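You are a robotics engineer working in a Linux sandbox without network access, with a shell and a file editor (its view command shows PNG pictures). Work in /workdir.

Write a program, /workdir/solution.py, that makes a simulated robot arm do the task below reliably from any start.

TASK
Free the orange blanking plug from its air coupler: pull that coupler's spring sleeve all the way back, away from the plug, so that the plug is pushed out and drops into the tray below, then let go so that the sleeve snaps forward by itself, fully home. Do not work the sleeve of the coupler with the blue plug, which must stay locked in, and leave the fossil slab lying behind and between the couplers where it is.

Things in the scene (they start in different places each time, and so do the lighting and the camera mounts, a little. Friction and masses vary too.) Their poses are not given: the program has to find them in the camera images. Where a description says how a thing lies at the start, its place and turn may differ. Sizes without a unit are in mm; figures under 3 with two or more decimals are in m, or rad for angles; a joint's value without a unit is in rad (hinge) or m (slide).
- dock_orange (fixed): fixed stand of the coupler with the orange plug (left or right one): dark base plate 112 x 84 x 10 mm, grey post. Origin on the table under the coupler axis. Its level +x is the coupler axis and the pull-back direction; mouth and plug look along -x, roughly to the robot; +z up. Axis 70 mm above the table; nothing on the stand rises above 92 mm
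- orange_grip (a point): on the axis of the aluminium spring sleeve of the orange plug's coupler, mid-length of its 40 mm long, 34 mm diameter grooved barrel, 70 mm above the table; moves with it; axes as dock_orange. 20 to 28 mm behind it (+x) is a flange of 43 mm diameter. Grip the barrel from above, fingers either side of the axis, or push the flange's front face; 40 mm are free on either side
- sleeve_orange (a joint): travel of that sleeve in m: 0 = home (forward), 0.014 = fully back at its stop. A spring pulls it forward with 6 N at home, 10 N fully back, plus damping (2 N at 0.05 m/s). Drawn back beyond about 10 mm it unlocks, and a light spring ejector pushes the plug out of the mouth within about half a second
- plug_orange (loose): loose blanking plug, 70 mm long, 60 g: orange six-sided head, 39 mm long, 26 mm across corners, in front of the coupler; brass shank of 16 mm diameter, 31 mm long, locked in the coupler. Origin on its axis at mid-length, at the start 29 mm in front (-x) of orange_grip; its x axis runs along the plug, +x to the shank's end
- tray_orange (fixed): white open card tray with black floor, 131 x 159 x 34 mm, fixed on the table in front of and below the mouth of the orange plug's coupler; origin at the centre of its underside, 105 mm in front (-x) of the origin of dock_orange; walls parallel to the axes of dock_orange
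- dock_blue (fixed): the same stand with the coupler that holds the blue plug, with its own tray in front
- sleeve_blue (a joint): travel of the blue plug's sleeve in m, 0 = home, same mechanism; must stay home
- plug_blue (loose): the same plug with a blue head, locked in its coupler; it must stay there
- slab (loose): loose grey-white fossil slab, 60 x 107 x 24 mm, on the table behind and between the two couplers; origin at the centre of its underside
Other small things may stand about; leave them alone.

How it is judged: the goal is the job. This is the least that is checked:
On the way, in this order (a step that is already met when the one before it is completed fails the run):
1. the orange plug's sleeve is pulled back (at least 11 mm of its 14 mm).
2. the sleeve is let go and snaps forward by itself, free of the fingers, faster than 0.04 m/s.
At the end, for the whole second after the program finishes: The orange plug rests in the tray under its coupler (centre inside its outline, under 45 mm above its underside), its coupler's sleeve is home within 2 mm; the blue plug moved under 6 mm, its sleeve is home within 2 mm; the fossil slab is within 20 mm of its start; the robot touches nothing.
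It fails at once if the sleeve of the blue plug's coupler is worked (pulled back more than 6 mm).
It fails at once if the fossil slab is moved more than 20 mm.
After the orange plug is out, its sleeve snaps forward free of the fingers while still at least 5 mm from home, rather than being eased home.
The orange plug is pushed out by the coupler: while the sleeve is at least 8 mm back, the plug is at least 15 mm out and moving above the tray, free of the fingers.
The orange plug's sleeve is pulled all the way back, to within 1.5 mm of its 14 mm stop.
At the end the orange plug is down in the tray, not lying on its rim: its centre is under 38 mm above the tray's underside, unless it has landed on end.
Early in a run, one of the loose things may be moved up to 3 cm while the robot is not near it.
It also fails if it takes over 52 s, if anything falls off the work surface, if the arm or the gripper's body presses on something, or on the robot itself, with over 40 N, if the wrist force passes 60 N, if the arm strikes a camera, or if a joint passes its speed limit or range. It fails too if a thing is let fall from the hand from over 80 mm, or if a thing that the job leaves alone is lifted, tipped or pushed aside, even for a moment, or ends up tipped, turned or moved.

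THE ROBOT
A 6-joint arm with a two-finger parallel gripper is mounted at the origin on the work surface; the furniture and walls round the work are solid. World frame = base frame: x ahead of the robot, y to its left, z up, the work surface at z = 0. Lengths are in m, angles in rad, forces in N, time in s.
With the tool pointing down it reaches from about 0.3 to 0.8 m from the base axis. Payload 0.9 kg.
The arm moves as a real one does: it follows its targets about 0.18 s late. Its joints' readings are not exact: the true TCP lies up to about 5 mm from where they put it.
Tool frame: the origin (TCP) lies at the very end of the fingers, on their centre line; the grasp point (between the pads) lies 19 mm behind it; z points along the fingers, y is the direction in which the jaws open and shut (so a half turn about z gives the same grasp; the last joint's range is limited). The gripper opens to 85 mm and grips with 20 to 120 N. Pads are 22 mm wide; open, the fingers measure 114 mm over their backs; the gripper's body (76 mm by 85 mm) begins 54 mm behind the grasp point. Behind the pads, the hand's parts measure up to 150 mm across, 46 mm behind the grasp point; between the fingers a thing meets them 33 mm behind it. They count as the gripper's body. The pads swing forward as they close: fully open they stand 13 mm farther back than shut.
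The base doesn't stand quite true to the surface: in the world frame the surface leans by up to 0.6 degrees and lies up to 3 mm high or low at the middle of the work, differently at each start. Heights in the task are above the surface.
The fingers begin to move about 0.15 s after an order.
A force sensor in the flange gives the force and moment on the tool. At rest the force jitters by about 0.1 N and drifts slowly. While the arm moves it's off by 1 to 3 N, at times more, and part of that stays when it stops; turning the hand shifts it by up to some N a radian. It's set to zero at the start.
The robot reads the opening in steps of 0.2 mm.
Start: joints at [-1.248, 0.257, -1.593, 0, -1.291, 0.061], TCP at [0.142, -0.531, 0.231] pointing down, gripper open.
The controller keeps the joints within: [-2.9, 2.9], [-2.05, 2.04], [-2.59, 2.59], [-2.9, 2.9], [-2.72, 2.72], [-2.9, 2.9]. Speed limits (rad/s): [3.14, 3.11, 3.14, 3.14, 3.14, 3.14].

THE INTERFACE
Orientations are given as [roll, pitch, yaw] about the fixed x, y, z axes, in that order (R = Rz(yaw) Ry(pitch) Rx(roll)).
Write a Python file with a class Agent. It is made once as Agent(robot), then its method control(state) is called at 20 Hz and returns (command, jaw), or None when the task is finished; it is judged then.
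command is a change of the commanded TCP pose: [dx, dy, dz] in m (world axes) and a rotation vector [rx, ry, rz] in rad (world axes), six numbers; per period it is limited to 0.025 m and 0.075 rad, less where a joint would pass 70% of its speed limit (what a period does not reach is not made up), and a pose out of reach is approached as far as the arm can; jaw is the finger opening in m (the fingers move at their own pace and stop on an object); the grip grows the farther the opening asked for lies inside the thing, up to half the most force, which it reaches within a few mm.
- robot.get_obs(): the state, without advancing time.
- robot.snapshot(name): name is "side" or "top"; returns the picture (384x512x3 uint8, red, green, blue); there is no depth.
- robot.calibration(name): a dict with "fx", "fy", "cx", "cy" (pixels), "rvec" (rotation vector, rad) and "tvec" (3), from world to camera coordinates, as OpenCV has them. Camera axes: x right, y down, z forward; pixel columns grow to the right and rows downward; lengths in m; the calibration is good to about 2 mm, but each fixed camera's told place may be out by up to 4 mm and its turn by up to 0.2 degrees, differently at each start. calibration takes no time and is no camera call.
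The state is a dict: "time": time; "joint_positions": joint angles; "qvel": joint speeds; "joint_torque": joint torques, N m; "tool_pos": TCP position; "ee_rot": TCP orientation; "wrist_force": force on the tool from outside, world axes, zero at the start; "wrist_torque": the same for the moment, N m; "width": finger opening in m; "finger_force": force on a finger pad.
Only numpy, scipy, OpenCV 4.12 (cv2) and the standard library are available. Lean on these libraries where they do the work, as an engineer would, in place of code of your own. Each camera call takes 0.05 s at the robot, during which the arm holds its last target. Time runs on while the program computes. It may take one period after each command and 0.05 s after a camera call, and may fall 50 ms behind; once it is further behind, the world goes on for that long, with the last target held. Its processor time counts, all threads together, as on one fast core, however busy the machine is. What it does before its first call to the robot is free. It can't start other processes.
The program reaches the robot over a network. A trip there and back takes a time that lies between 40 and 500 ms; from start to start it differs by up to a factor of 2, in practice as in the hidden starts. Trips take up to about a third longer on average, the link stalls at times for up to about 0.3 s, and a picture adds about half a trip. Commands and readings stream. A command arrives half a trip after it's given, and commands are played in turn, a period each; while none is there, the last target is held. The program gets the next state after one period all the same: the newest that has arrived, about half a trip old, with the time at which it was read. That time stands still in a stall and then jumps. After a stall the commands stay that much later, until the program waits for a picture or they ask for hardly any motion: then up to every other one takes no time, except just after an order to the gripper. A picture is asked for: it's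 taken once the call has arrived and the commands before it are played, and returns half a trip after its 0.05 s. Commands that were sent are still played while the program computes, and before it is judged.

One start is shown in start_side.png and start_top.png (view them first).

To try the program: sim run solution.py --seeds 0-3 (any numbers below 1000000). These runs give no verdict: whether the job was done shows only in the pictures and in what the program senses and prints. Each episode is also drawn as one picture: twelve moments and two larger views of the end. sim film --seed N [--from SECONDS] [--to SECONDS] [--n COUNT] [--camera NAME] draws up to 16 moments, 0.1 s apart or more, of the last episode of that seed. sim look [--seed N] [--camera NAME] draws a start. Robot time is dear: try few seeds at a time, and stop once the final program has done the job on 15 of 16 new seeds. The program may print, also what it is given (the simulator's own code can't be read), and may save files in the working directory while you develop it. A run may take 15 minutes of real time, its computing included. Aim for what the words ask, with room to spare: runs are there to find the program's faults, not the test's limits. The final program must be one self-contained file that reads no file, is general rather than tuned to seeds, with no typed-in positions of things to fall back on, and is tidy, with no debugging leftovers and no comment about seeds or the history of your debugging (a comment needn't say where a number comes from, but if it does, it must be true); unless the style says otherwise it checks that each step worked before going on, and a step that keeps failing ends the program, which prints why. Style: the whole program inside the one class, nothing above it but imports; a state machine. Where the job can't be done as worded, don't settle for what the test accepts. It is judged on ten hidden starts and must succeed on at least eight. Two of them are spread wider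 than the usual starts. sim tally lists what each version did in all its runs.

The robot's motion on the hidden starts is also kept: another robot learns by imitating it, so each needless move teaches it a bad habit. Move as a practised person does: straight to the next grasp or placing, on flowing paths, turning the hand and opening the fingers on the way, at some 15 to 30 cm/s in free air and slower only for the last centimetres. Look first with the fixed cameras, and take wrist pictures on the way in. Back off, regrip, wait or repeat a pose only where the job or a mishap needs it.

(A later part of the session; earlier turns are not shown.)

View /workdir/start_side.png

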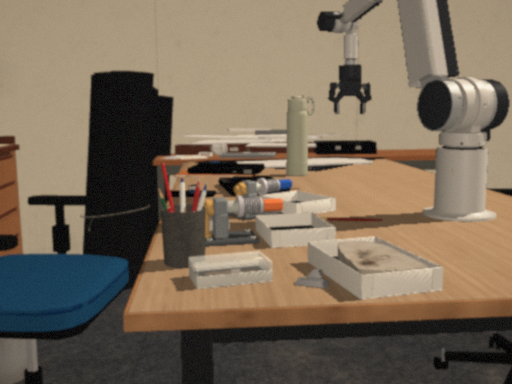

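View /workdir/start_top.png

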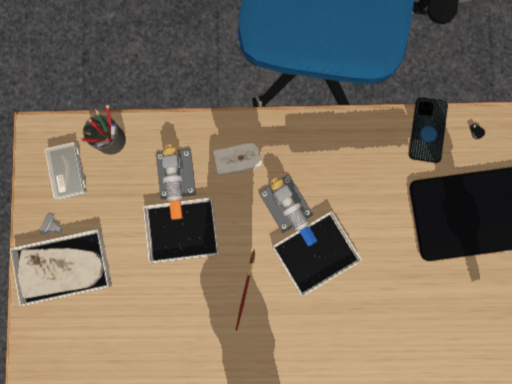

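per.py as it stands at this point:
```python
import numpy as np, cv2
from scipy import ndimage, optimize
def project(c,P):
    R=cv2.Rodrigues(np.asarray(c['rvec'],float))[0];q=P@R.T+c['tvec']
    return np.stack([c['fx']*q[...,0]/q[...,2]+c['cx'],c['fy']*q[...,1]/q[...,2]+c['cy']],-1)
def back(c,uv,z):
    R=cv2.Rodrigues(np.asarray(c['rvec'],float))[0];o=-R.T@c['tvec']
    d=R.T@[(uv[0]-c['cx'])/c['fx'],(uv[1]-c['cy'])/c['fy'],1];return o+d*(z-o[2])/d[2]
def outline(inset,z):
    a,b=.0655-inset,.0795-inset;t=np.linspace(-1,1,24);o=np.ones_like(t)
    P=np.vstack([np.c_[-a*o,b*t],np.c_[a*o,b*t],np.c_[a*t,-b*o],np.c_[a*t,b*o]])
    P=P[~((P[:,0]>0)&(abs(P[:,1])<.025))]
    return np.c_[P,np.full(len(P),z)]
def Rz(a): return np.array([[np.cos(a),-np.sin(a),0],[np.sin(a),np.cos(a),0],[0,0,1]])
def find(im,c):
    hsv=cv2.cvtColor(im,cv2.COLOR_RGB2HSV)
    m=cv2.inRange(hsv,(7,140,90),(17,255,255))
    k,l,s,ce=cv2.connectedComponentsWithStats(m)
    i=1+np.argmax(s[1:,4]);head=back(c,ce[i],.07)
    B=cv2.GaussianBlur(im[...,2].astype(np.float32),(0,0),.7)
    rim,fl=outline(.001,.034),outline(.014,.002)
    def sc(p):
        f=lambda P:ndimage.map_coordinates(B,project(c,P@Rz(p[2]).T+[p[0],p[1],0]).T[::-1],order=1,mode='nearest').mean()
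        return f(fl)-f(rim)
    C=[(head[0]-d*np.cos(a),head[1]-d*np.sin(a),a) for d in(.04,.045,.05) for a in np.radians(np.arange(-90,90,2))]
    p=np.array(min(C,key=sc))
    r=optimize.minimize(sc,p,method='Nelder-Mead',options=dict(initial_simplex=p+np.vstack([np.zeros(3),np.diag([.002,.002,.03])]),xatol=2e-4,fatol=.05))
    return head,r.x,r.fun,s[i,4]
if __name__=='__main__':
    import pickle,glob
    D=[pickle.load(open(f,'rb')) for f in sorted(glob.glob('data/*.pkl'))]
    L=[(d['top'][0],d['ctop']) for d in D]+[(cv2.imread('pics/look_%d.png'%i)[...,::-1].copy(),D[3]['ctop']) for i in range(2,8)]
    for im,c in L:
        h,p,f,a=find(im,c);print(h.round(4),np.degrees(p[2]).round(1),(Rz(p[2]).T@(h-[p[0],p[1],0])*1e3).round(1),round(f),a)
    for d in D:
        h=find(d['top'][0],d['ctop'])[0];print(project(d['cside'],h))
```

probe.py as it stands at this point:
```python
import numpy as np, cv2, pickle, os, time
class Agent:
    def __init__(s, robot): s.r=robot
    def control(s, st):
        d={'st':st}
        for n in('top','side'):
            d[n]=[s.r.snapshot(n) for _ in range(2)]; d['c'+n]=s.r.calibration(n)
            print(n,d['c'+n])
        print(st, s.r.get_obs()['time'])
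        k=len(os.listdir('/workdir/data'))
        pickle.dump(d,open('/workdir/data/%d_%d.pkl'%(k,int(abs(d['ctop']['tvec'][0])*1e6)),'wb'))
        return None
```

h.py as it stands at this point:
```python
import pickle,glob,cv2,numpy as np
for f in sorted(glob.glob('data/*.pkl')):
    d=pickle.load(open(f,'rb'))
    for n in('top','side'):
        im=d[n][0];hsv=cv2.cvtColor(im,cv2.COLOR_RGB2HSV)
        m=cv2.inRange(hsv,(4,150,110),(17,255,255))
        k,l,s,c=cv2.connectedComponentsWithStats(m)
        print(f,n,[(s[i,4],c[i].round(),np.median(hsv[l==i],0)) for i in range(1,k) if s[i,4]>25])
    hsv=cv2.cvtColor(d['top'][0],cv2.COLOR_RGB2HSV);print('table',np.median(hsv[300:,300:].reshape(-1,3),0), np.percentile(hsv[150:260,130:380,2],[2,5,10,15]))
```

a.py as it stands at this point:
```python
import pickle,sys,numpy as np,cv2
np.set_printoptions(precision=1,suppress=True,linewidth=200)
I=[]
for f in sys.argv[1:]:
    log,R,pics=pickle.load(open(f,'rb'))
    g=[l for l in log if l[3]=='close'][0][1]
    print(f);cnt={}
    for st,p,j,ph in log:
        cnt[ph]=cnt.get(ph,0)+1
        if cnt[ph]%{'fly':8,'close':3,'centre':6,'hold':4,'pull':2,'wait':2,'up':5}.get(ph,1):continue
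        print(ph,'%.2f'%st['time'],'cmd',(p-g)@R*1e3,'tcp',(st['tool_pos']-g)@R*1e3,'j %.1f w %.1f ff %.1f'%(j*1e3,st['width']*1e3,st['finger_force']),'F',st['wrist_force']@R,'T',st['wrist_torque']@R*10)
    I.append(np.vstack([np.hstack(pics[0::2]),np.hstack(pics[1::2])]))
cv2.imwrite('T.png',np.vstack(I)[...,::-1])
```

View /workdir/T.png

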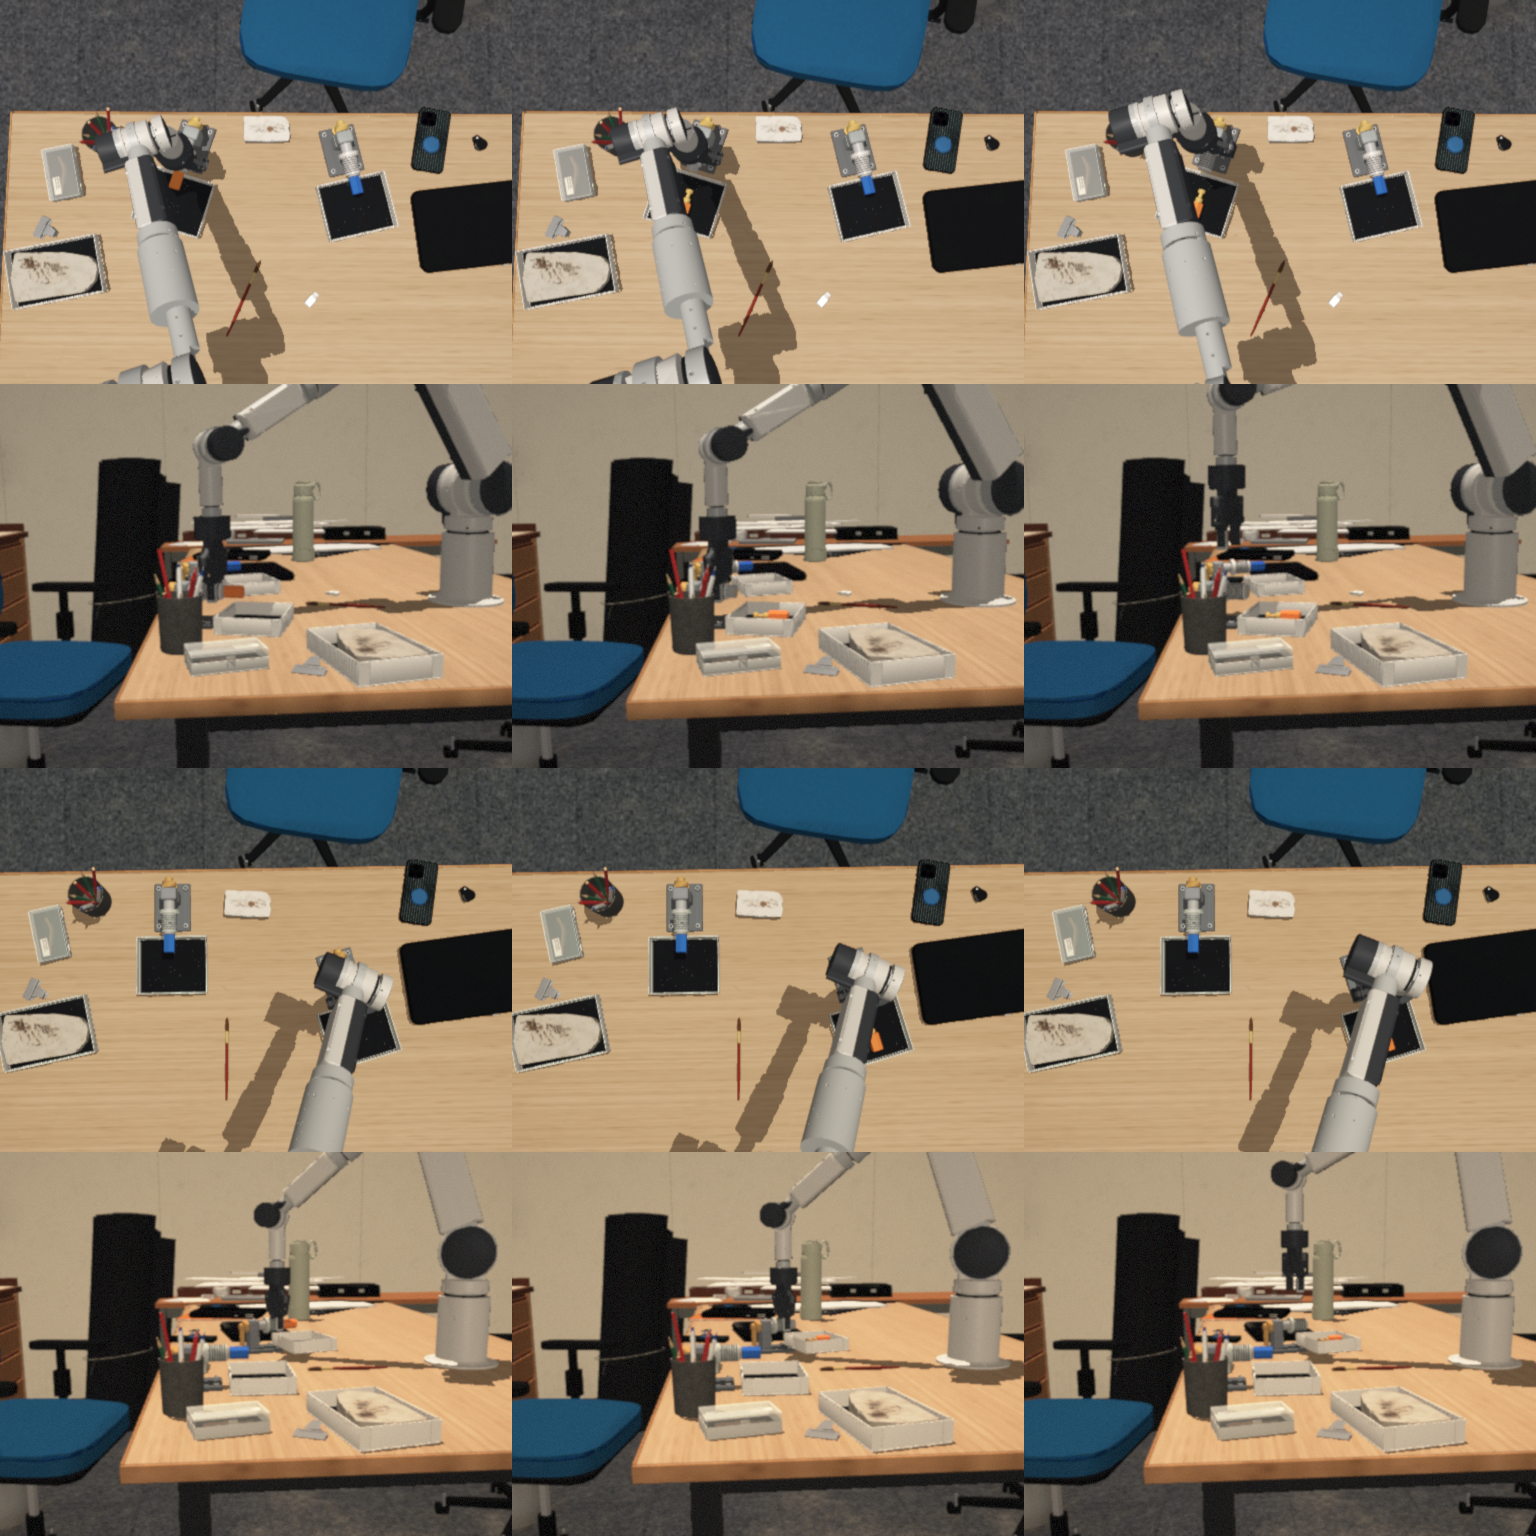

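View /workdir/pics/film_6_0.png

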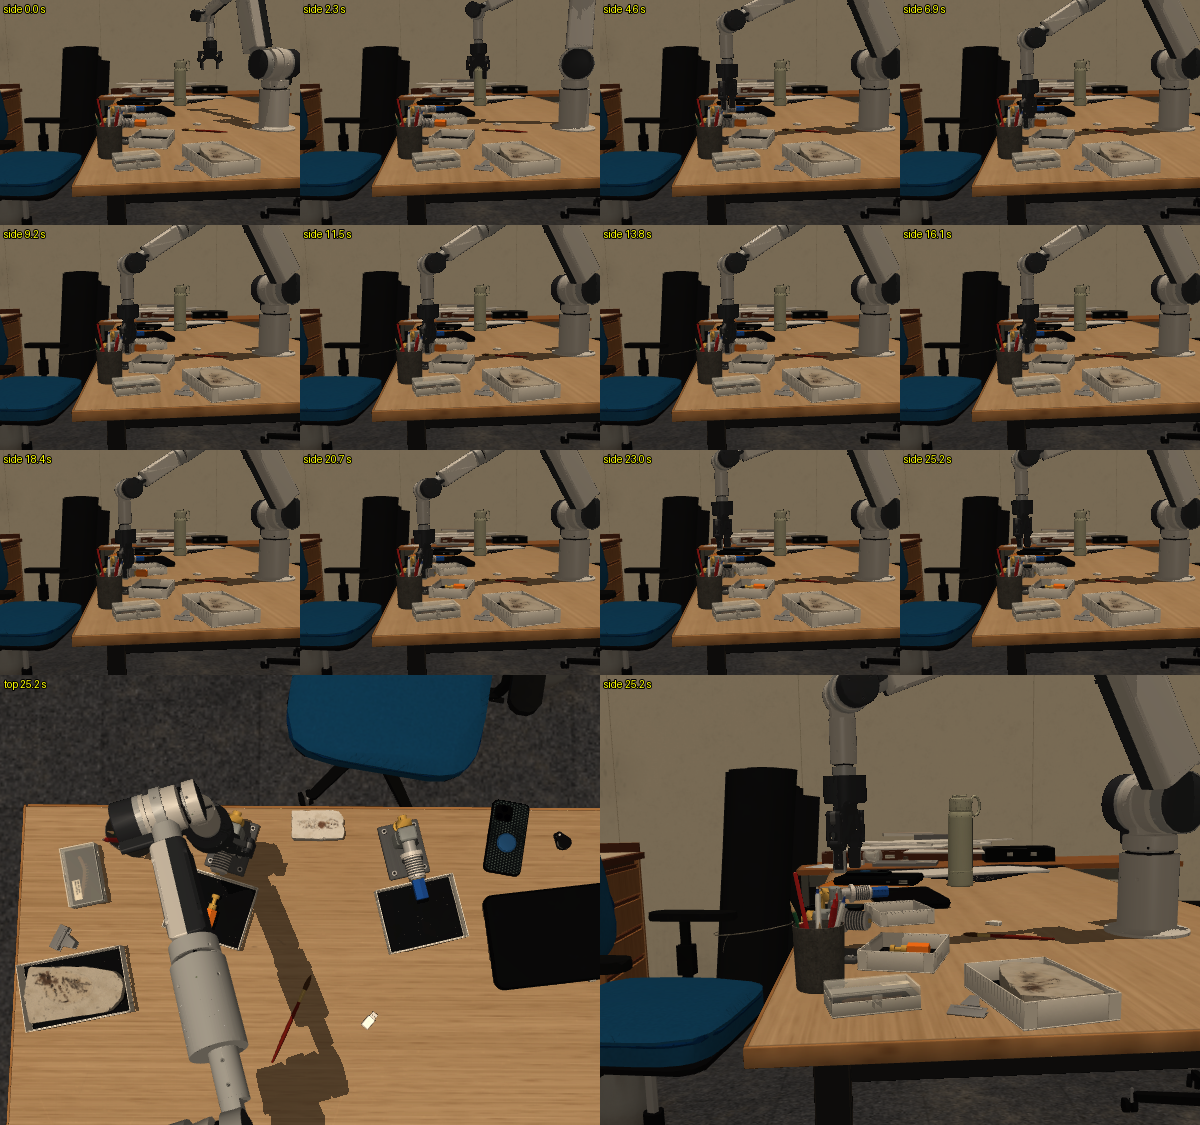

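```bash
cd /workdir; cat > solution.py <<'E'
import cv2
import numpy as np
from scipy import ndimage, optimize
from scipy.spatial.transform import Rotation


class Agent:
    """Frees the orange plug: grips its coupler's sleeve, pulls it to the stop and lets go.

    States: look, approach, grip, pull, hold, release, withdraw, verify.
    Each is a method that updates the targets and returns the next state, or None at the end.
    A mishap goes through release, withdraw and verify to a new attempt.
    The coupler's frame has x along the pull-back direction and z up. Units: m, rad, s, N.
    """

    PERIOD = 0.05
    UP = np.array([0.0, 0.0, 1.0])
    MAX_ATTEMPTS = 3

    # The things
    AXIS_HEIGHT = 0.070
    HEAD_SIZE = (0.039, 0.026)
    HEAD_TO_BARREL = 0.0445         # centre of the plug's head to the middle of the barrel
    TRAY_TO_HEAD = 0.0435           # centre of the tray to the centre of the plug's head
    TRAY_SIZE = (0.131, 0.159)
    TRAY_HEIGHT = 0.034
    STROKE = 0.014

    # The grasp
    GRIP_FORWARD = 0.008            # ahead of mid-barrel, so the returning flange misses the pads
    PAD_DEPTH = 0.019
    CLEARANCE = 0.12                # height of the way in, above the grasp
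    JAW_OPEN = 0.072
    JAW_NEAR = 0.058                # from here on a finger may meet the barrel
    JAW_TOUCH = 0.0334              # the reading when both pads just touch the barrel
    JAW_GRIP = 0.031
    JAW_CLEAR = 0.054               # well outside the flange

    # Speeds
    CRUISE = 0.28
    ACCELERATION = 0.7
    TURN_RATE = 1.4
    CLOSING_SPEED = 0.022
    CENTRING_SPEED = 0.03
    PULL_SPEED = 0.03
    CREEP_SPEED = 0.006

    # The pull; the arm gives under load, so its target has to lead the sleeve
    PULL_BRISK = 0.020
    PULL_LIMIT = 0.032
    STOP_FORCE = 16.0               # the spring alone gives 10 N
    BUMP_FORCE = 15.0
    OVERLOAD = 45.0

    def __init__(self, robot):
        self.robot = robot
        self.obs = robot.get_obs()
        self.cameras = {name: robot.calibration(name) for name in ("top", "side")}
        self.position = np.array(self.obs["tool_pos"], float)
        self.rotation = Rotation.from_euler("xyz", self.obs["ee_rot"])
        self.jaw = self.JAW_OPEN
        self.head = self.tray = self.axes = self.grasp = self.grasp_rotation = None
        self.gripped_at = None
        self.path = []
        self.force_zero = np.zeros(3)
        self.pulled = 0.0
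        self.attempts = 0
        self.trouble = None
        self.state = self.look
        self.entered = self.obs["time"]
        self.ticks = 0

    def control(self, state):
        self.obs = state
        position, rotation = self.position.copy(), self.rotation
        following = self.state()
        if following is None:
            return None
        self.ticks += 1
        if following != self.state:
            self.state, self.entered, self.ticks = following, state["time"], 0
        turn = (self.rotation * rotation.inv()).as_rotvec()
        return np.concatenate([self.position - position, turn]), self.jaw

    # ---------------------------------------------------------------- states

    def look(self):
        """Find the orange plug's coupler from above."""
        found = self.find_coupler(self.robot.snapshot("top"))
        if found is None:
            if self.ticks + 1 < self.MAX_ATTEMPTS:
                return self.look
            print("Stopped: the top camera shows no orange plug over a tray.")
            return None
        self.head, self.tray, yaw = found
        self.axes = Rotation.from_euler("z", yaw).as_matrix()
        self.grasp = self.head + self.axes @ [
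            self.HEAD_TO_BARREL - self.GRIP_FORWARD, 0.0, -self.PAD_DEPTH]
        self.grasp_rotation = Rotation.from_euler("xyz", [np.pi, 0.0, yaw])
        return self.begin_attempt()

    def approach(self):
        """Sweep over to the coupler and down astride the barrel."""
        if self.force()[2] > self.BUMP_FORCE:
            return self.mishap("the hand met something on the way in")
        if self.follow_path():
            return self.approach
        if np.linalg.norm(self.obs["tool_pos"] - self.grasp) < 0.012:
            self.jaw = self.JAW_NEAR
            return self.grip
        if self.elapsed() > 10.0:
            return self.mishap("the hand did not reach the sleeve")
        return self.approach

    def grip(self):
        """Close on the barrel; the first finger to touch shows where its centre is."""
        width, pad_force = self.obs["width"], self.obs["finger_force"]
        if width > self.JAW_NEAR and pad_force < 0.5:
            self.force_zero += 0.5 * (self.obs["wrist_force"] - self.force_zero)
        force = self.force()
        if np.linalg.norm(force) > self.OVERLOAD:
            return self.mishap("too much force while gripping")

        across = self.axes[:, 1]
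        both_touch = 2 * pad_force - abs(force[1]) > 20.0
        if both_touch or abs(force[1]) > 2.5:
            slack = 0.0 if both_touch else max(width - self.JAW_TOUCH, 0.0) / 2
            centre = self.obs["tool_pos"] + across * np.sign(force[1]) * slack
            self.grasp += across * (across @ (centre - self.grasp))
        step = self.CENTRING_SPEED * self.PERIOD
        shift = across @ (self.grasp - self.position)
        self.position += across * np.clip(shift, -step, step)
        self.jaw = max(self.jaw - self.CLOSING_SPEED * self.PERIOD, self.JAW_GRIP)

        if both_touch and self.jaw == self.JAW_GRIP and abs(shift) < step:
            self.gripped_at, self.pulled = np.array(self.obs["tool_pos"]), 0.0
            return self.pull
        if self.elapsed() > 4.0:
            return self.mishap("the fingers did not get hold of the sleeve")
        return self.grip

    def pull(self):
        """Draw the sleeve back until its stop is felt."""
        force = self.force()
        travel = self.axes[:, 0] @ (self.obs["tool_pos"] - self.gripped_at)
        if -force[0] > self.STOP_FORCE and travel > self.STROKE - 0.0015:
            return self.hold
        if np.linalg.norm(force) > self.OVERLOAD:
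            return self.mishap("the sleeve jammed short of its stop")
        if self.pulled > self.PULL_LIMIT:
            return self.mishap("the sleeve's stop was not felt")
        speed = np.clip(8.0 * (self.PULL_BRISK - self.pulled), self.CREEP_SPEED, self.PULL_SPEED)
        self.pulled += speed * self.PERIOD
        self.position += self.axes[:, 0] * speed * self.PERIOD
        return self.pull

    def hold(self):
        """Keep the sleeve at its stop until the plug has left the mouth."""
        if self.elapsed() < 0.1:
            return self.hold
        if not self.plug_in_mouth(self.robot.snapshot("side")):
            return self.release
        if self.elapsed() > 2.0:
            return self.mishap("the plug stayed in with the sleeve pulled back")
        return self.hold

    def release(self):
        """Open in one go, the hand still, so that the sleeve snaps home by itself."""
        self.jaw = self.JAW_OPEN
        if self.obs["width"] > self.JAW_CLEAR:
            top = self.position + 0.09 * self.UP
            self.plan_path(np.linspace(self.position, top, 20), self.rotation, gentle_end=False)
            return self.withdraw
        if self.elapsed() > 3.0:
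            print("Stopped: the fingers do not open.")
            return None
        return self.release

    def withdraw(self):
        """Rise clear of the coupler."""
        if self.follow_path() or self.obs["tool_pos"][2] > self.position[2] - 0.03:
            return self.withdraw if self.path else self.verify
        if self.elapsed() > 4.0:
            print("Stopped: the hand does not come clear of the coupler.")
            return None
        return self.withdraw

    def verify(self):
        """Look where the plug is; try again if it is still in the coupler."""
        side = self.robot.snapshot("side")
        if self.plug_in_mouth(side):
            if self.attempts < self.MAX_ATTEMPTS:
                return self.begin_attempt()
            print(f"Stopped after {self.attempts} attempts: {self.trouble or 'the plug stays in'}.")
        elif self.plug_in_tray("side", side) or self.plug_in_tray("top", self.robot.snapshot("top")):
            print("Done: the orange plug is in its tray." if self.trouble is None
                  else f"The orange plug is in its tray, but {self.trouble}.")
        else:
            print("Stopped: the orange plug is not in the mouth, but neither camera shows it in the tray.")
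        return None

    def begin_attempt(self):
        self.attempts += 1
        self.trouble = None
        self.plan_path(self.way_in(), self.grasp_rotation, gentle_end=True)
        return self.approach

    def mishap(self, reason):
        print(f"Attempt {self.attempts}: {reason}.")
        self.trouble = reason
        return self.release

    def elapsed(self):
        return self.obs["time"] - self.entered

    def force(self):
        """The outside force on the hand, in the coupler's frame."""
        return (self.obs["wrist_force"] - self.force_zero) @ self.axes

    # ---------------------------------------------------------------- motion

    def way_in(self):
        """Points of a straight run that bends into a vertical descent onto the grasp."""
        corner = self.grasp + self.CLEARANCE * self.UP
        run = self.position - corner
        if np.linalg.norm(run[:2]) < 0.05:
            corner[2] = self.position[2]
            run = self.position - corner
        bend_start = corner + run * min(1.0, 0.13 / max(np.linalg.norm(run), 1e-6))
        bend_end = self.grasp + 0.05 * self.UP
        u = np.linspace(0.0, 1.0, 30)[:, None]
        bend = (1 - u) ** 2 * bend_start + 2 * u * (1 - u) * corner + u ** 2 * bend_end
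        return np.vstack([self.position, bend, self.grasp])

    def plan_path(self, points, rotation, gentle_end):
        """Lay out one pose a period along the points; the hand turns on the way."""
        arc = np.concatenate([[0.0], np.cumsum(np.linalg.norm(np.diff(points, axis=0), axis=1))])
        length = arc[-1]
        turn = (rotation * self.rotation.inv()).as_rotvec()
        turn_length = max(length - 0.08, length / 2)
        cruise = min(self.CRUISE,
                     self.TURN_RATE * turn_length / max(1.5 * np.linalg.norm(turn), 1e-6))
        self.path = []
        done = speed = 0.0
        while done < length:
            left = length - done
            braking = 0.03 + 2.0 * left if gentle_end else np.sqrt(1.5 * self.ACCELERATION * left)
            speed = min(speed + self.ACCELERATION * self.PERIOD, cruise, braking)
            done = min(done + speed * self.PERIOD, length)
            u = min(done / turn_length, 1.0)
            self.path.append((np.array([np.interp(done, arc, axis) for axis in points.T]),
                              Rotation.from_rotvec(turn * u * u * (3 - 2 * u)) * self.rotation))

    def follow_path(self):
        """Take the path's next pose as the target; False when there is none left."""
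        if not self.path:
            return False
        self.position, self.rotation = self.path.pop(0)
        return True

    # ---------------------------------------------------------------- vision

    def find_coupler(self, image):
        """The plug head's centre, the tray's centre and the axis' heading, or None."""
        camera = self.cameras["top"]
        _, _, stats, centroids = cv2.connectedComponentsWithStats(self.orange(image, 140))
        whiteness = cv2.GaussianBlur(image[..., 2].astype(np.float32), (0, 0), 0.7)
        best, best_contrast = None, 30.0
        for area, pixel in zip(stats[1:, cv2.CC_STAT_AREA], centroids[1:]):
            head, distance = self.on_axis_plane(pixel)
            expected = np.prod(self.HEAD_SIZE) * camera["fx"] * camera["fy"] / distance ** 2
            if not 0.5 < area / expected < 1.7:
                continue
            tray, yaw, contrast = self.fit_tray(whiteness, head)
            seat = tray[:2] + self.TRAY_TO_HEAD * np.array([np.cos(yaw), np.sin(yaw)])
            if contrast > best_contrast and np.linalg.norm(seat - head[:2]) < 0.008:
                best, best_contrast = (head, tray, yaw), contrast
        return best

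    def fit_tray(self, whiteness, head):
        """Fit the white rim and the black floor of the tray below a plug's head."""
        rim, floor = self.tray_outline(0.001, self.TRAY_HEIGHT), self.tray_outline(0.014, 0.002)
        points = np.vstack([rim, floor])
        points = points[(points[:, 0] < 0) | (np.abs(points[:, 1]) > 0.025)]    # not under the plug
        on_rim = points[:, 2] == self.TRAY_HEIGHT

        def cost(pose):
            world = Rotation.from_euler("z", pose[2]).apply(points) + [pose[0], pose[1], 0.0]
            values = ndimage.map_coordinates(whiteness, self.project("top", world).T[::-1],
                                             order=1, mode="nearest")
            return values[~on_rim].mean() - values[on_rim].mean()

        yaws = np.radians(np.arange(-90, 91, 2))
        guess = min(np.column_stack([head[0] - self.TRAY_TO_HEAD * np.cos(yaws),
                                     head[1] - self.TRAY_TO_HEAD * np.sin(yaws), yaws]), key=cost)
        simplex = guess + np.vstack([np.zeros(3), np.diag([0.002, 0.002, 0.03])])
        fit = optimize.minimize(cost, guess, method="Nelder-Mead",
                                options={"initial_simplex": simplex, "xatol": 5e-4, "fatol": 0.1})
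        return np.array([fit.x[0], fit.x[1], 0.0]), fit.x[2], -fit.fun

    def tray_outline(self, inset, height):
        """Points round the tray, in its own frame."""
        half = np.array(self.TRAY_SIZE) / 2 - inset
        corners = half * [[1, 1], [-1, 1], [-1, -1], [1, -1]]
        ring = np.linspace(corners, np.roll(corners, -1, axis=0), 24, endpoint=False).reshape(-1, 2)
        return np.column_stack([ring, np.full(len(ring), height)])

    def plug_in_mouth(self, side_image):
        """Whether the side camera shows orange where the locked plug's head is."""
        length, diameter = self.HEAD_SIZE
        face = np.array([[1, 0, 1], [-1, 0, 1], [-1, 0, -1], [1, 0, -1]]) * [length, 0, diameter] / 2
        return self.orange_pixels("side", side_image, self.head + face @ self.axes.T).mean() > 0.2

    def plug_in_tray(self, name, image):
        """Whether a camera shows orange through the tray's opening."""
        opening = self.tray + self.tray_outline(0.0, self.TRAY_HEIGHT) @ self.axes.T
        return self.orange_pixels(name, image, opening).sum() >= 8

    def orange_pixels(self, name, image, points):
        """For each pixel within the outline of some world points, whether it is orange."""
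        region = np.zeros(image.shape[:2], np.uint8)
        outline = cv2.convexHull(np.rint(self.project(name, points)).astype(np.int32))
        cv2.fillConvexPoly(region, outline, 1)
        return self.orange(image, 168)[region > 0] > 0

    @staticmethod
    def orange(image, saturation):
        return cv2.inRange(cv2.cvtColor(image, cv2.COLOR_RGB2HSV), (7, saturation, 70), (17, 255, 255))

    def project(self, name, points):
        camera = self.cameras[name]
        local = Rotation.from_rotvec(camera["rvec"]).apply(points) + camera["tvec"]
        return local[:, :2] / local[:, 2:] * [camera["fx"], camera["fy"]] + [camera["cx"], camera["cy"]]

    def on_axis_plane(self, pixel):
        """The point at the couplers' height that a top pixel shows, and its depth."""
        camera = self.cameras["top"]
        to_world = Rotation.from_rotvec(camera["rvec"]).inv()
        origin = -to_world.apply(camera["tvec"])
        ray = to_world.apply([(pixel[0] - camera["cx"]) / camera["fx"],
                              (pixel[1] - camera["cy"]) / camera["fy"], 1.0])
        depth = (self.AXIS_HEIGHT - origin[2]) / ray[2]
        return origin + depth * ray, depth
E
cat > mk.sh <<'X'
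python3 - <<'E'
s=open('/workdir/solution.py').read().replace('class Agent:','class Base:')
s+='''
import pickle
class Tap:
    def __init__(s,r): s.r=r; s.pics=[]
    def get_obs(s): return s.r.get_obs()
    def calibration(s,n): return s.r.calibration(n)
    def snapshot(s,n):
        im=s.r.snapshot(n); s.pics.append((n,s.a.state.__name__,im)); return im
class Agent(Base):
    def __init__(s,r):
        t=Tap(r);t.a=s;super().__init__(t);s.log=[]
    def control(s,st):
        n=s.state.__name__;c=super().control(st)
        s.log.append((st,s.position.copy(),s.jaw,n,s.force_zero.copy()))
        if c is None:
            k='%d'%int(abs(s.cameras['top']['tvec'][0])*1e6);print('log',k)
            pickle.dump(dict(log=s.log,axes=s.axes,head=s.head,tray=s.tray,cams=s.cameras,pics=s.robot.pics),open('/workdir/logs/%s.pkl'%k,'wb'))
        return c
'''
open('/workdir/dbg.py','w').write(s)
E
X
cat > b.py <<'E'
import pickle,sys,numpy as np,cv2,glob,os
from solution import Agent
np.set_printoptions(precision=1,suppress=True,linewidth=220)
full='-v' in sys.argv
fs=[a for a in sys.argv[1:] if a!='-v']
for f in fs:
    d=pickle.load(open(f,'rb'));log=d['log'];R=d['axes']
    a=Agent.__new__(Agent);a.cameras=d['cams'];a.axes=R;a.head=d['head'];a.tray=d['tray']
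    P=lambda n:[l for l in log if l[3]==n]
    g=P('grip')[0][1]
    if full:
        for st,p,j,ph,z in log:
            if ph!='approach':print(ph,'%.2f'%st['time'],'cmd',(p-g)@R*1e3,'tcp',(st['tool_pos']-g)@R*1e3,'j %.1f w %.1f ff %.1f'%(j*1e3,st['width']*1e3,st['finger_force']),'F',(st['wrist_force']-z)@R)
    t={};[t.setdefault(l[3],l[0]['time']) for l in log]
    h=P('release')[0];p0=P('pull')[0]
    rel=[(round(l[0]['width']*1e3),round(l[0]['finger_force'],1),round(((l[0]['wrist_force']-l[4])@R)[0],1)) for l in P('release') if l[0]['finger_force']<50]
    face=np.array([[1,0,1],[-1,0,1],[-1,0,-1],[1,0,-1]])*[.039,0,.026]/2
    op=a.tray+a.tray_outline(0,.034)@R.T
    vis=[(n,s,round(float(a.orange_pixels(n,im,a.head+face@R.T).mean()),2) if n=='side' else '',int(a.orange_pixels(n,im,op).sum())) for n,s,im in d['pics'][1:]]
    print(os.path.basename(f),'head',d['head'][:2]*1e3,'yaw %.0f'%np.degrees(np.arctan2(R[1,0],R[0,0])),'t',np.array(list(t.values())),
      '\n   off',(p0[0]['tool_pos']-g)@R*1e3,'w %.1f'%(h[0]['width']*1e3),'travel %.1f'%((h[0]['tool_pos']-p0[0]['tool_pos'])@R[:,0]*1e3),'Fhold',(h[0]['wrist_force']-h[4])@R,'rel',np.array(rel).tolist(),'\n   ',vis)
E
mkdir -p logs; sh mk.sh; sim run dbg.py --seeds 2-4; python3 b.py -v $(ls -t logs/*|head -1); python3 b.py logs/*
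```

```text
seed 2: ran (10.83 s)
  peaks (forces smoothed over 0.04 s; joint_speed as a share of its limit): {'wrist_N': 37.9, 'joint_speed': 0.24}
  printed:
    Done: the orange plug is in its tray.
    log 22865
seed 3: ran (11.07 s)
  peaks (forces smoothed over 0.04 s; joint_speed as a share of its limit): {'wrist_N': 36.97, 'joint_speed': 0.17}
  printed:
    Stopped: the orange plug is not in the mouth, but neither camera shows it in the tray.
    log 15486
seed 4: ran (10.61 s)
  peaks (forces smoothed over 0.04 s; joint_speed as a share of its limit): {'wrist_N': 38.7, 'joint_speed': 0.23}
  printed:
    Done: the orange plug is in its tray.
    log 14312
seed 2 drawn, picture: /workdir/pics/film_9_2.png
seed 3 drawn, picture: /workdir/pics/film_9_3.png
seed 4 drawn, picture: /workdir/pics/film_9_4.png
3 run
look 0.00 cmd [-178.4 -729.6  179.7] tcp [-178.4 -729.6  179.7] j 72.0 w 85.4 ff 0.0 F [0. 0. 0.]
grip 4.31 cmd [0. 0. 0.] tcp [-0.1 -0.3  9.6] j 56.9 w 72.0 ff 0.0 F [ 1.5 -0.4 -0. ]
grip 4.36 cmd [0. 0. 0.] tcp [ 0.1 -0.3  8.9] j 55.8 w 72.0 ff 0.0 F [0.8 0.  0.2]
grip 4.41 cmd [0. 0. 0.] tcp [ 0.4 -0.2  8.3] j 54.7 w 72.0 ff 0.0 F [ 0.4 -0.1  0.3]
grip 4.46 cmd [0. 0. 0.] tcp [ 0.6 -0.1  7.1] j 53.6 w 72.0 ff 0.0 F [ 0.2  0.1 -0.2]
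grip 4.50 cmd [0. 0. 0.] tcp [ 0.6 -0.1  5.8] j 52.5 w 72.0 ff 0.0 F [ 0.2  0.2 -0.1]
grip 4.56 cmd [0. 0. 0.] tcp [ 0.4 -0.2  3.7] j 51.4 w 72.0 ff 0.0 F [-0.1  0.4 -0.3]
grip 4.61 cmd [0. 0. 0.] tcp [ 0.2 -0.4  2.2] j 50.3 w 72.0 ff 0.0 F [ 0.2 -0.1  0.2]
grip 4.66 cmd [0. 0. 0.] tcp [ 0.  -0.4  1.3] j 49.2 w 72.0 ff 0.0 F [ 0.3  0.  -0.1]
grip 4.70 cmd [0. 0. 0.] tcp [-0.  -0.4  0.9] j 48.1 w 69.6 ff 0.0 F [ 0.  -0.1  0. ]
grip 4.75 cmd [0. 0. 0.] tcp [ 0.  -0.3  0.7] j 47.0 w 62.6 ff 0.0 F [-0.1  0.1  0.2]
grip 4.81 cmd [0. 0. 0.] tcp [ 0.1 -0.2  0.7] j 45.9 w 56.2 ff 0.0 F [-0.1 -0.4  0.1]
grip 4.86 cmd [0. 0. 0.] tcp [ 0.1 -0.2  0.7] j 44.8 w 54.7 ff 0.0 F [-0.1 -0.4  0.4]
grip 4.91 cmd [0. 0. 0.] tcp [ 0.2 -0.1  0.7] j 43.7 w 53.8 ff 0.0 F [ 0.  -0.3 -0.2]
grip 4.96 cmd [0. 0. 0.] tcp [ 0.2 -0.1  0.7] j 42.6 w 52.6 ff 0.0 F [-0.3  0.2  0.4]
grip 5.00 cmd [0. 0. 0.] tcp [ 0.2 -0.1  0.7] j 41.5 w 51.6 ff 0.0 F [-0.2 -0.1  0.2]
grip 5.06 cmd [0. 0. 0.] tcp [ 0.2 -0.1  0.7] j 40.4 w 50.4 ff 0.0 F [-0.1 -0.4  0.1]
grip 5.11 cmd [0. 0. 0.] tcp [ 0.2 -0.1  0.7] j 39.3 w 49.2 ff 0.0 F [-0.6 -0.1  0.1]
grip 5.15 cmd [0. 0. 0.] tcp [ 0.2 -0.1  0.7] j 38.2 w 48.2 ff 0.0 F [-0.5  0.2  0.2]
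grip 5.19 cmd [0. 0. 0.] tcp [ 0.2 -0.1  0.7] j 37.1 w 47.3 ff 0.0 F [-0.1  0.1  0.1]
grip 5.26 cmd [0. 0. 0.] tcp [ 0.2 -0.1  0.7] j 36.0 w 46.1 ff 0.0 F [-0.3 -0.4  0.1]
grip 5.30 cmd [0. 0. 0.] tcp [ 0.2 -0.1  0.7] j 34.9 w 44.9 ff 0.0 F [-0.2  0.   0.1]
grip 5.35 cmd [0. 0. 0.] tcp [ 0.2 -0.1  0.7] j 33.8 w 43.9 ff 0.0 F [-0.1 -0.2  0.2]
grip 5.41 cmd [0. 0. 0.] tcp [ 0.2 -0.1  0.7] j 32.7 w 42.7 ff 0.0 F [-0.1  0.   0.2]
grip 5.44 cmd [0. 0. 0.] tcp [ 0.2 -0.1  0.7] j 31.6 w 41.8 ff 0.0 F [-0.4 -0.   0.2]
grip 5.50 cmd [0. 0. 0.] tcp [ 0.2 -0.1  0.7] j 31.0 w 40.6 ff 0.0 F [-0.1 -0.1  0.3]
grip 5.54 cmd [0. 0. 0.] tcp [ 0.2 -0.1  0.7] j 31.0 w 39.6 ff 0.0 F [-0.1 -0.1  0.1]
grip 5.60 cmd [0. 0. 0.] tcp [ 0.2 -0.2  0.6] j 31.0 w 38.4 ff 0.0 F [-0.2  0.5  0.3]
grip 5.66 cmd [0. 0. 0.] tcp [ 0.  -0.3  0.4] j 31.0 w 37.2 ff 0.0 F [-0.5  0.5 -0.2]
grip 5.70 cmd [0. 0. 0.] tcp [-0.1 -0.3  0.3] j 31.0 w 36.2 ff 0.0 F [-0.1 -0.1  0.3]
grip 5.76 cmd [0. 0. 0.] tcp [-0.1 -0.4  0.3] j 31.0 w 35.0 ff 0.6 F [-0.5 -0.9  0.6]
grip 5.80 cmd [-0.  -1.1  0. ] tcp [-0.1 -0.7  0.3] j 31.0 w 34.1 ff 2.8 F [-2.4 -6.3  4.7]
grip 5.85 cmd [ 0.  -0.8  0. ] tcp [-0.  -0.8  0.3] j 31.0 w 33.4 ff 25.9 F [-4.6 -4.1 11.3]
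pull 5.91 cmd [ 1.5 -0.8  0. ] tcp [-0.  -0.8  0.3] j 31.0 w 32.6 ff 54.0 F [-5.2 -4.2 16.5]
pull 5.96 cmd [ 3.  -0.8  0. ] tcp [-0.  -0.8  0.3] j 31.0 w 32.6 ff 59.6 F [-5.7 -4.  17.8]
pull 6.00 cmd [ 4.5 -0.8  0. ] tcp [-0.  -0.8  0.3] j 31.0 w 32.6 ff 59.6 F [-5.3 -4.2 17.4]
pull 6.06 cmd [ 6.  -0.8  0. ] tcp [-0.  -0.8  0.3] j 31.0 w 32.6 ff 59.6 F [-5.4 -4.3 17.3]
pull 6.09 cmd [ 7.5 -0.8  0. ] tcp [-0.  -0.8  0.3] j 31.0 w 32.6 ff 59.6 F [-5.3 -4.2 17.5]
pull 6.16 cmd [ 9.  -0.8  0. ] tcp [-0.  -0.8  0.3] j 31.0 w 32.6 ff 59.6 F [-5.5 -4.2 17.3]
pull 6.20 cmd [10.5 -0.8  0. ] tcp [-0.  -0.8  0.3] j 31.0 w 32.6 ff 59.6 F [-5.3 -4.2 17.6]
pull 6.26 cmd [12.  -0.8  0. ] tcp [-0.  -0.8  0.3] j 31.0 w 32.6 ff 59.6 F [-5.4 -4.3 17.3]
pull 6.30 cmd [13.5 -0.8  0. ] tcp [-0.  -0.8  0.3] j 31.0 w 32.6 ff 59.6 F [-5.5 -4.3 17.5]
pull 6.36 cmd [15.  -0.8  0. ] tcp [-0.  -0.8  0.3] j 31.0 w 32.6 ff 59.6 F [-5.4 -4.7 18. ]
pull 6.41 cmd [16.5 -0.8  0. ] tcp [ 0.2 -0.9  0.3] j 31.0 w 32.6 ff 59.6 F [-6.9 -3.3 17.7]
pull 6.45 cmd [17.9 -0.8  0. ] tcp [ 0.8 -0.9  0.3] j 31.0 w 32.6 ff 59.6 F [-7.7 -4.  18.4]
pull 6.51 cmd [18.7 -0.8  0. ] tcp [ 2.1 -0.9  0.3] j 31.0 w 32.6 ff 59.7 F [-8.3 -4.2 19.2]
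pull 6.56 cmd [19.2 -0.8  0. ] tcp [ 3.4 -0.9  0.3] j 31.0 w 32.6 ff 59.8 F [-9.1 -3.9 20.3]
pull 6.60 cmd [19.5 -0.8  0. ] tcp [ 4.6 -0.9  0.3] j 31.0 w 32.6 ff 59.8 F [-9.4 -3.8 20.5]
pull 6.66 cmd [19.8 -0.8  0. ] tcp [ 6.2 -0.9  0.3] j 31.0 w 32.6 ff 59.8 F [-10.1  -4.5  20.5]
pull 6.70 cmd [20.1 -0.8  0. ] tcp [ 7.4 -0.9  0.3] j 31.0 w 32.6 ff 59.8 F [-9.7 -4.3 20.3]
pull 6.76 cmd [20.4 -0.8  0. ] tcp [ 9.  -0.9  0.3] j 31.0 w 32.6 ff 59.9 F [-9.8 -3.7 20.1]
pull 6.80 cmd [20.7 -0.8  0. ] tcp [10.2 -0.9  0.3] j 31.0 w 32.6 ff 59.9 F [-10.8  -3.1  20.8]
pull 6.86 cmd [21.  -0.8  0. ] tcp [11.7 -0.9  0.1] j 31.0 w 32.6 ff 59.7 F [-9.9 -2.5 14.4]
pull 6.90 cmd [21.3 -0.8  0. ] tcp [12.7 -0.9 -0. ] j 31.0 w 32.6 ff 60.7 F [-10.5  -2.4  20.7]
pull 6.95 cmd [21.6 -0.8  0. ] tcp [13.6 -0.9 -0.2] j 31.0 w 32.6 ff 60.6 F [-9.7 -1.5 14.5]
pull 7.01 cmd [21.9 -0.8  0. ] tcp [14.3 -1.  -0.3] j 31.0 w 32.6 ff 62.0 F [-13.3  -1.   19.5]
pull 7.05 cmd [22.2 -0.8  0. ] tcp [14.2 -1.  -0.3] j 31.0 w 32.6 ff 62.1 F [-15.9  -0.7  21.4]
pull 7.10 cmd [22.2 -0.8  0. ] tcp [14.2 -1.  -0.3] j 31.0 w 32.6 ff 62.2 F [-17.   -1.5  22.2]
hold 7.15 cmd [22.2 -0.8  0. ] tcp [14.2 -1.  -0.3] j 31.0 w 32.6 ff 62.3 F [-17.9  -1.4  23. ]
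hold 7.21 cmd [22.2 -0.8  0. ] tcp [14.2 -1.  -0.3] j 31.0 w 32.6 ff 62.4 F [-19.2  -1.4  23.8]
release 7.61 cmd [22.2 -0.8  0. ] tcp [14.1 -1.1 -0.4] j 72.0 w 32.6 ff 63.0 F [-25.7  -0.9  29. ]
release 7.65 cmd [22.2 -0.8  0. ] tcp [14.1 -1.1 -0.4] j 72.0 w 32.6 ff 63.0 F [-25.5  -1.1  28.9]
release 7.71 cmd [22.2 -0.8  0. ] tcp [14.1 -1.1 -0.4] j 72.0 w 32.6 ff 63.0 F [-25.6  -1.1  29.3]
release 7.77 cmd [22.2 -0.8  0. ] tcp [14.1 -1.1 -0.4] j 72.0 w 32.6 ff 63.0 F [-25.8  -1.2  29. ]
release 7.82 cmd [22.2 -0.8  0. ] tcp [14.1 -1.1 -0.4] j 72.0 w 32.6 ff 63.0 F [-25.3  -1.1  29.3]
release 7.87 cmd [22.2 -0.8  0. ] tcp [14.1 -1.1 -0.4] j 72.0 w 32.6 ff 63.0 F [-25.4  -1.4  28.8]
release 7.92 cmd [22.2 -0.8  0. ] tcp [14.1 -1.1 -0.4] j 72.0 w 32.6 ff 63.0 F [-25.8  -1.2  28.8]
release 7.97 cmd [22.2 -0.8  0. ] tcp [14.2 -1.1 -0.4] j 72.0 w 33.4 ff 36.1 F [-22.3   0.2  21.4]
release 8.02 cmd [22.2 -0.8  0. ] tcp [17.2 -0.  -0.8] j 72.0 w 39.8 ff 0.0 F [0.5 0.3 0.5]
release 8.06 cmd [22.2 -0.8  0. ] tcp [18.4 -0.1 -1.2] j 72.0 w 45.8 ff 0.0 F [-0.2 -0.2 -0.4]
release 8.12 cmd [22.2 -0.8  0. ] tcp [19.  -0.5 -1.4] j 72.0 w 54.5 ff 0.0 F [-0.5 -0.2 -0.6]
withdraw 8.17 cmd [22.2 -0.8  1.8] tcp [19.6 -0.7 -1.2] j 72.0 w 61.9 ff 0.0 F [-0.4 -0.4 -0.6]
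withdraw 8.22 cmd [22.2 -0.8  5.2] tcp [20.3 -0.9 -0.9] j 72.0 w 68.9 ff 0.0 F [-0.7  0.5 -0.5]
withdraw 8.26 cmd [22.2 -0.8 10.5] tcp [20.8 -0.9 -0.7] j 72.0 w 71.8 ff 0.0 F [-0.2  0.8 -0.2]
withdraw 8.31 cmd [22.2 -0.8 17.5] tcp [21.3 -1.  -0.4] j 72.0 w 72.0 ff 0.0 F [-0.3  0.3 -0.1]
withdraw 8.37 cmd [22.2 -0.8 26.2] tcp [21.7 -1.1 -0.3] j 72.0 w 72.0 ff 0.0 F [-0.5  0.5 -0.3]
withdraw 8.41 cmd [22.2 -0.8 36.7] tcp [21.9 -1.1 -0.2] j 72.0 w 72.0 ff 0.0 F [-0.8  0.3 -0.2]
withdraw 8.46 cmd [22.2 -0.8 48.6] tcp [22.1 -1.1 -0.1] j 72.0 w 72.0 ff 0.0 F [-0.9  0.1 -0.3]
withdraw 8.52 cmd [22.2 -0.8 59. ] tcp [22.3 -1.1  0.2] j 72.0 w 72.0 ff 0.0 F [-0.9  0.4 -0.5]
withdraw 8.56 cmd [22.2 -0.8 68. ] tcp [21.8 -1.4  0.6] j 72.0 w 72.0 ff 0.0 F [-0.7 -0.  -1.3]
withdraw 8.61 cmd [22.2 -0.8 75.6] tcp [21.2 -1.9  2.6] j 72.0 w 72.0 ff 0.0 F [-0.3 -0.6 -1.7]
withdraw 8.66 cmd [22.2 -0.8 81.8] tcp [21.  -2.1  6.9] j 72.0 w 72.0 ff 0.0 F [ 0.4 -0.6 -1.2]
withdraw 8.72 cmd [22.2 -0.8 86.4] tcp [21.2 -1.9 14.9] j 72.0 w 72.0 ff 0.0 F [-1.1  0.4 -1.6]
withdraw 8.77 cmd [22.2 -0.8 89.5] tcp [21.7 -1.7 23.9] j 72.0 w 72.0 ff 0.0 F [ 0.2  0.6 -1.1]
withdraw 8.80 cmd [22.2 -0.8 90. ] tcp [21.9 -1.5 30.5] j 72.0 w 72.0 ff 0.0 F [ 0.7  0.3 -0.4]
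verify 8.87 cmd [22.2 -0.8 90. ] tcp [22.5 -1.2 44.4] j 72.0 w 72.0 ff 0.0 F [-0.3  0.1 -0.2]
14312.pkl head [464.4 138.9] yaw -15 t [0.  0.3 4.3 5.9 7.2 7.6 8.2 8.9] 
   off [-0.  -0.8  0.3] w 32.6 travel 14.2 Fhold [-25.7  -0.9  29. ] rel [[33.0, 36.1, -22.3], [40.0, 0.0, 0.5], [46.0, 0.0, -0.2], [54.0, 0.0, -0.5]] 
    [('side', 'hold', 0.0, 68), ('side', 'verify', 0.0, 12)]
14312.pkl head [464.4 138.9] yaw -15 t [0.  0.3 4.3 5.9 7.2 7.6 8.2 8.9] 
   off [-0.  -0.8  0.3] w 32.6 travel 14.2 Fhold [-25.7  -0.9  29. ] rel [[33.0, 36.1, -22.3], [40.0, 0.0, 0.5], [46.0, 0.0, -0.2], [54.0, 0.0, -0.5]] 
    [('side', 'hold', 0.0, 68), ('side', 'verify', 0.0, 12)]
15486.pkl head [ 540.9 -223.5] yaw 3 t [0.  0.4 3.7 5.4 6.7 7.3 8.  8.7] 
   off [0.4 1.9 0.3] w 32.6 travel 14.1 Fhold [-26.1   1.   26.5] rel [[34.0, 4.3, -14.1], [42.0, 0.0, 1.0], [47.0, 0.0, -0.3], [56.0, 0.0, -0.3]] 
    [('side', 'hold', 0.0, 6), ('side', 'verify', 0.0, 0), ('top', 'verify', '', 0)]
22865.pkl head [466.3 184.4] yaw -14 t [0.  0.3 4.5 6.1 7.2 7.7 8.3 9. ] 
   off [ 0.1 -3.   0.6] w 32.9 travel 14.2 Fhold [-25.4  -2.9  29.2] rel [[34.0, 1.1, -8.1], [42.0, 0.0, -0.2], [50.0, 0.0, -1.2], [57.0, 0.0, -1.6]] 
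    [('side', 'hold', 0.0, 86), ('side', 'verify', 0.0, 86)]
```

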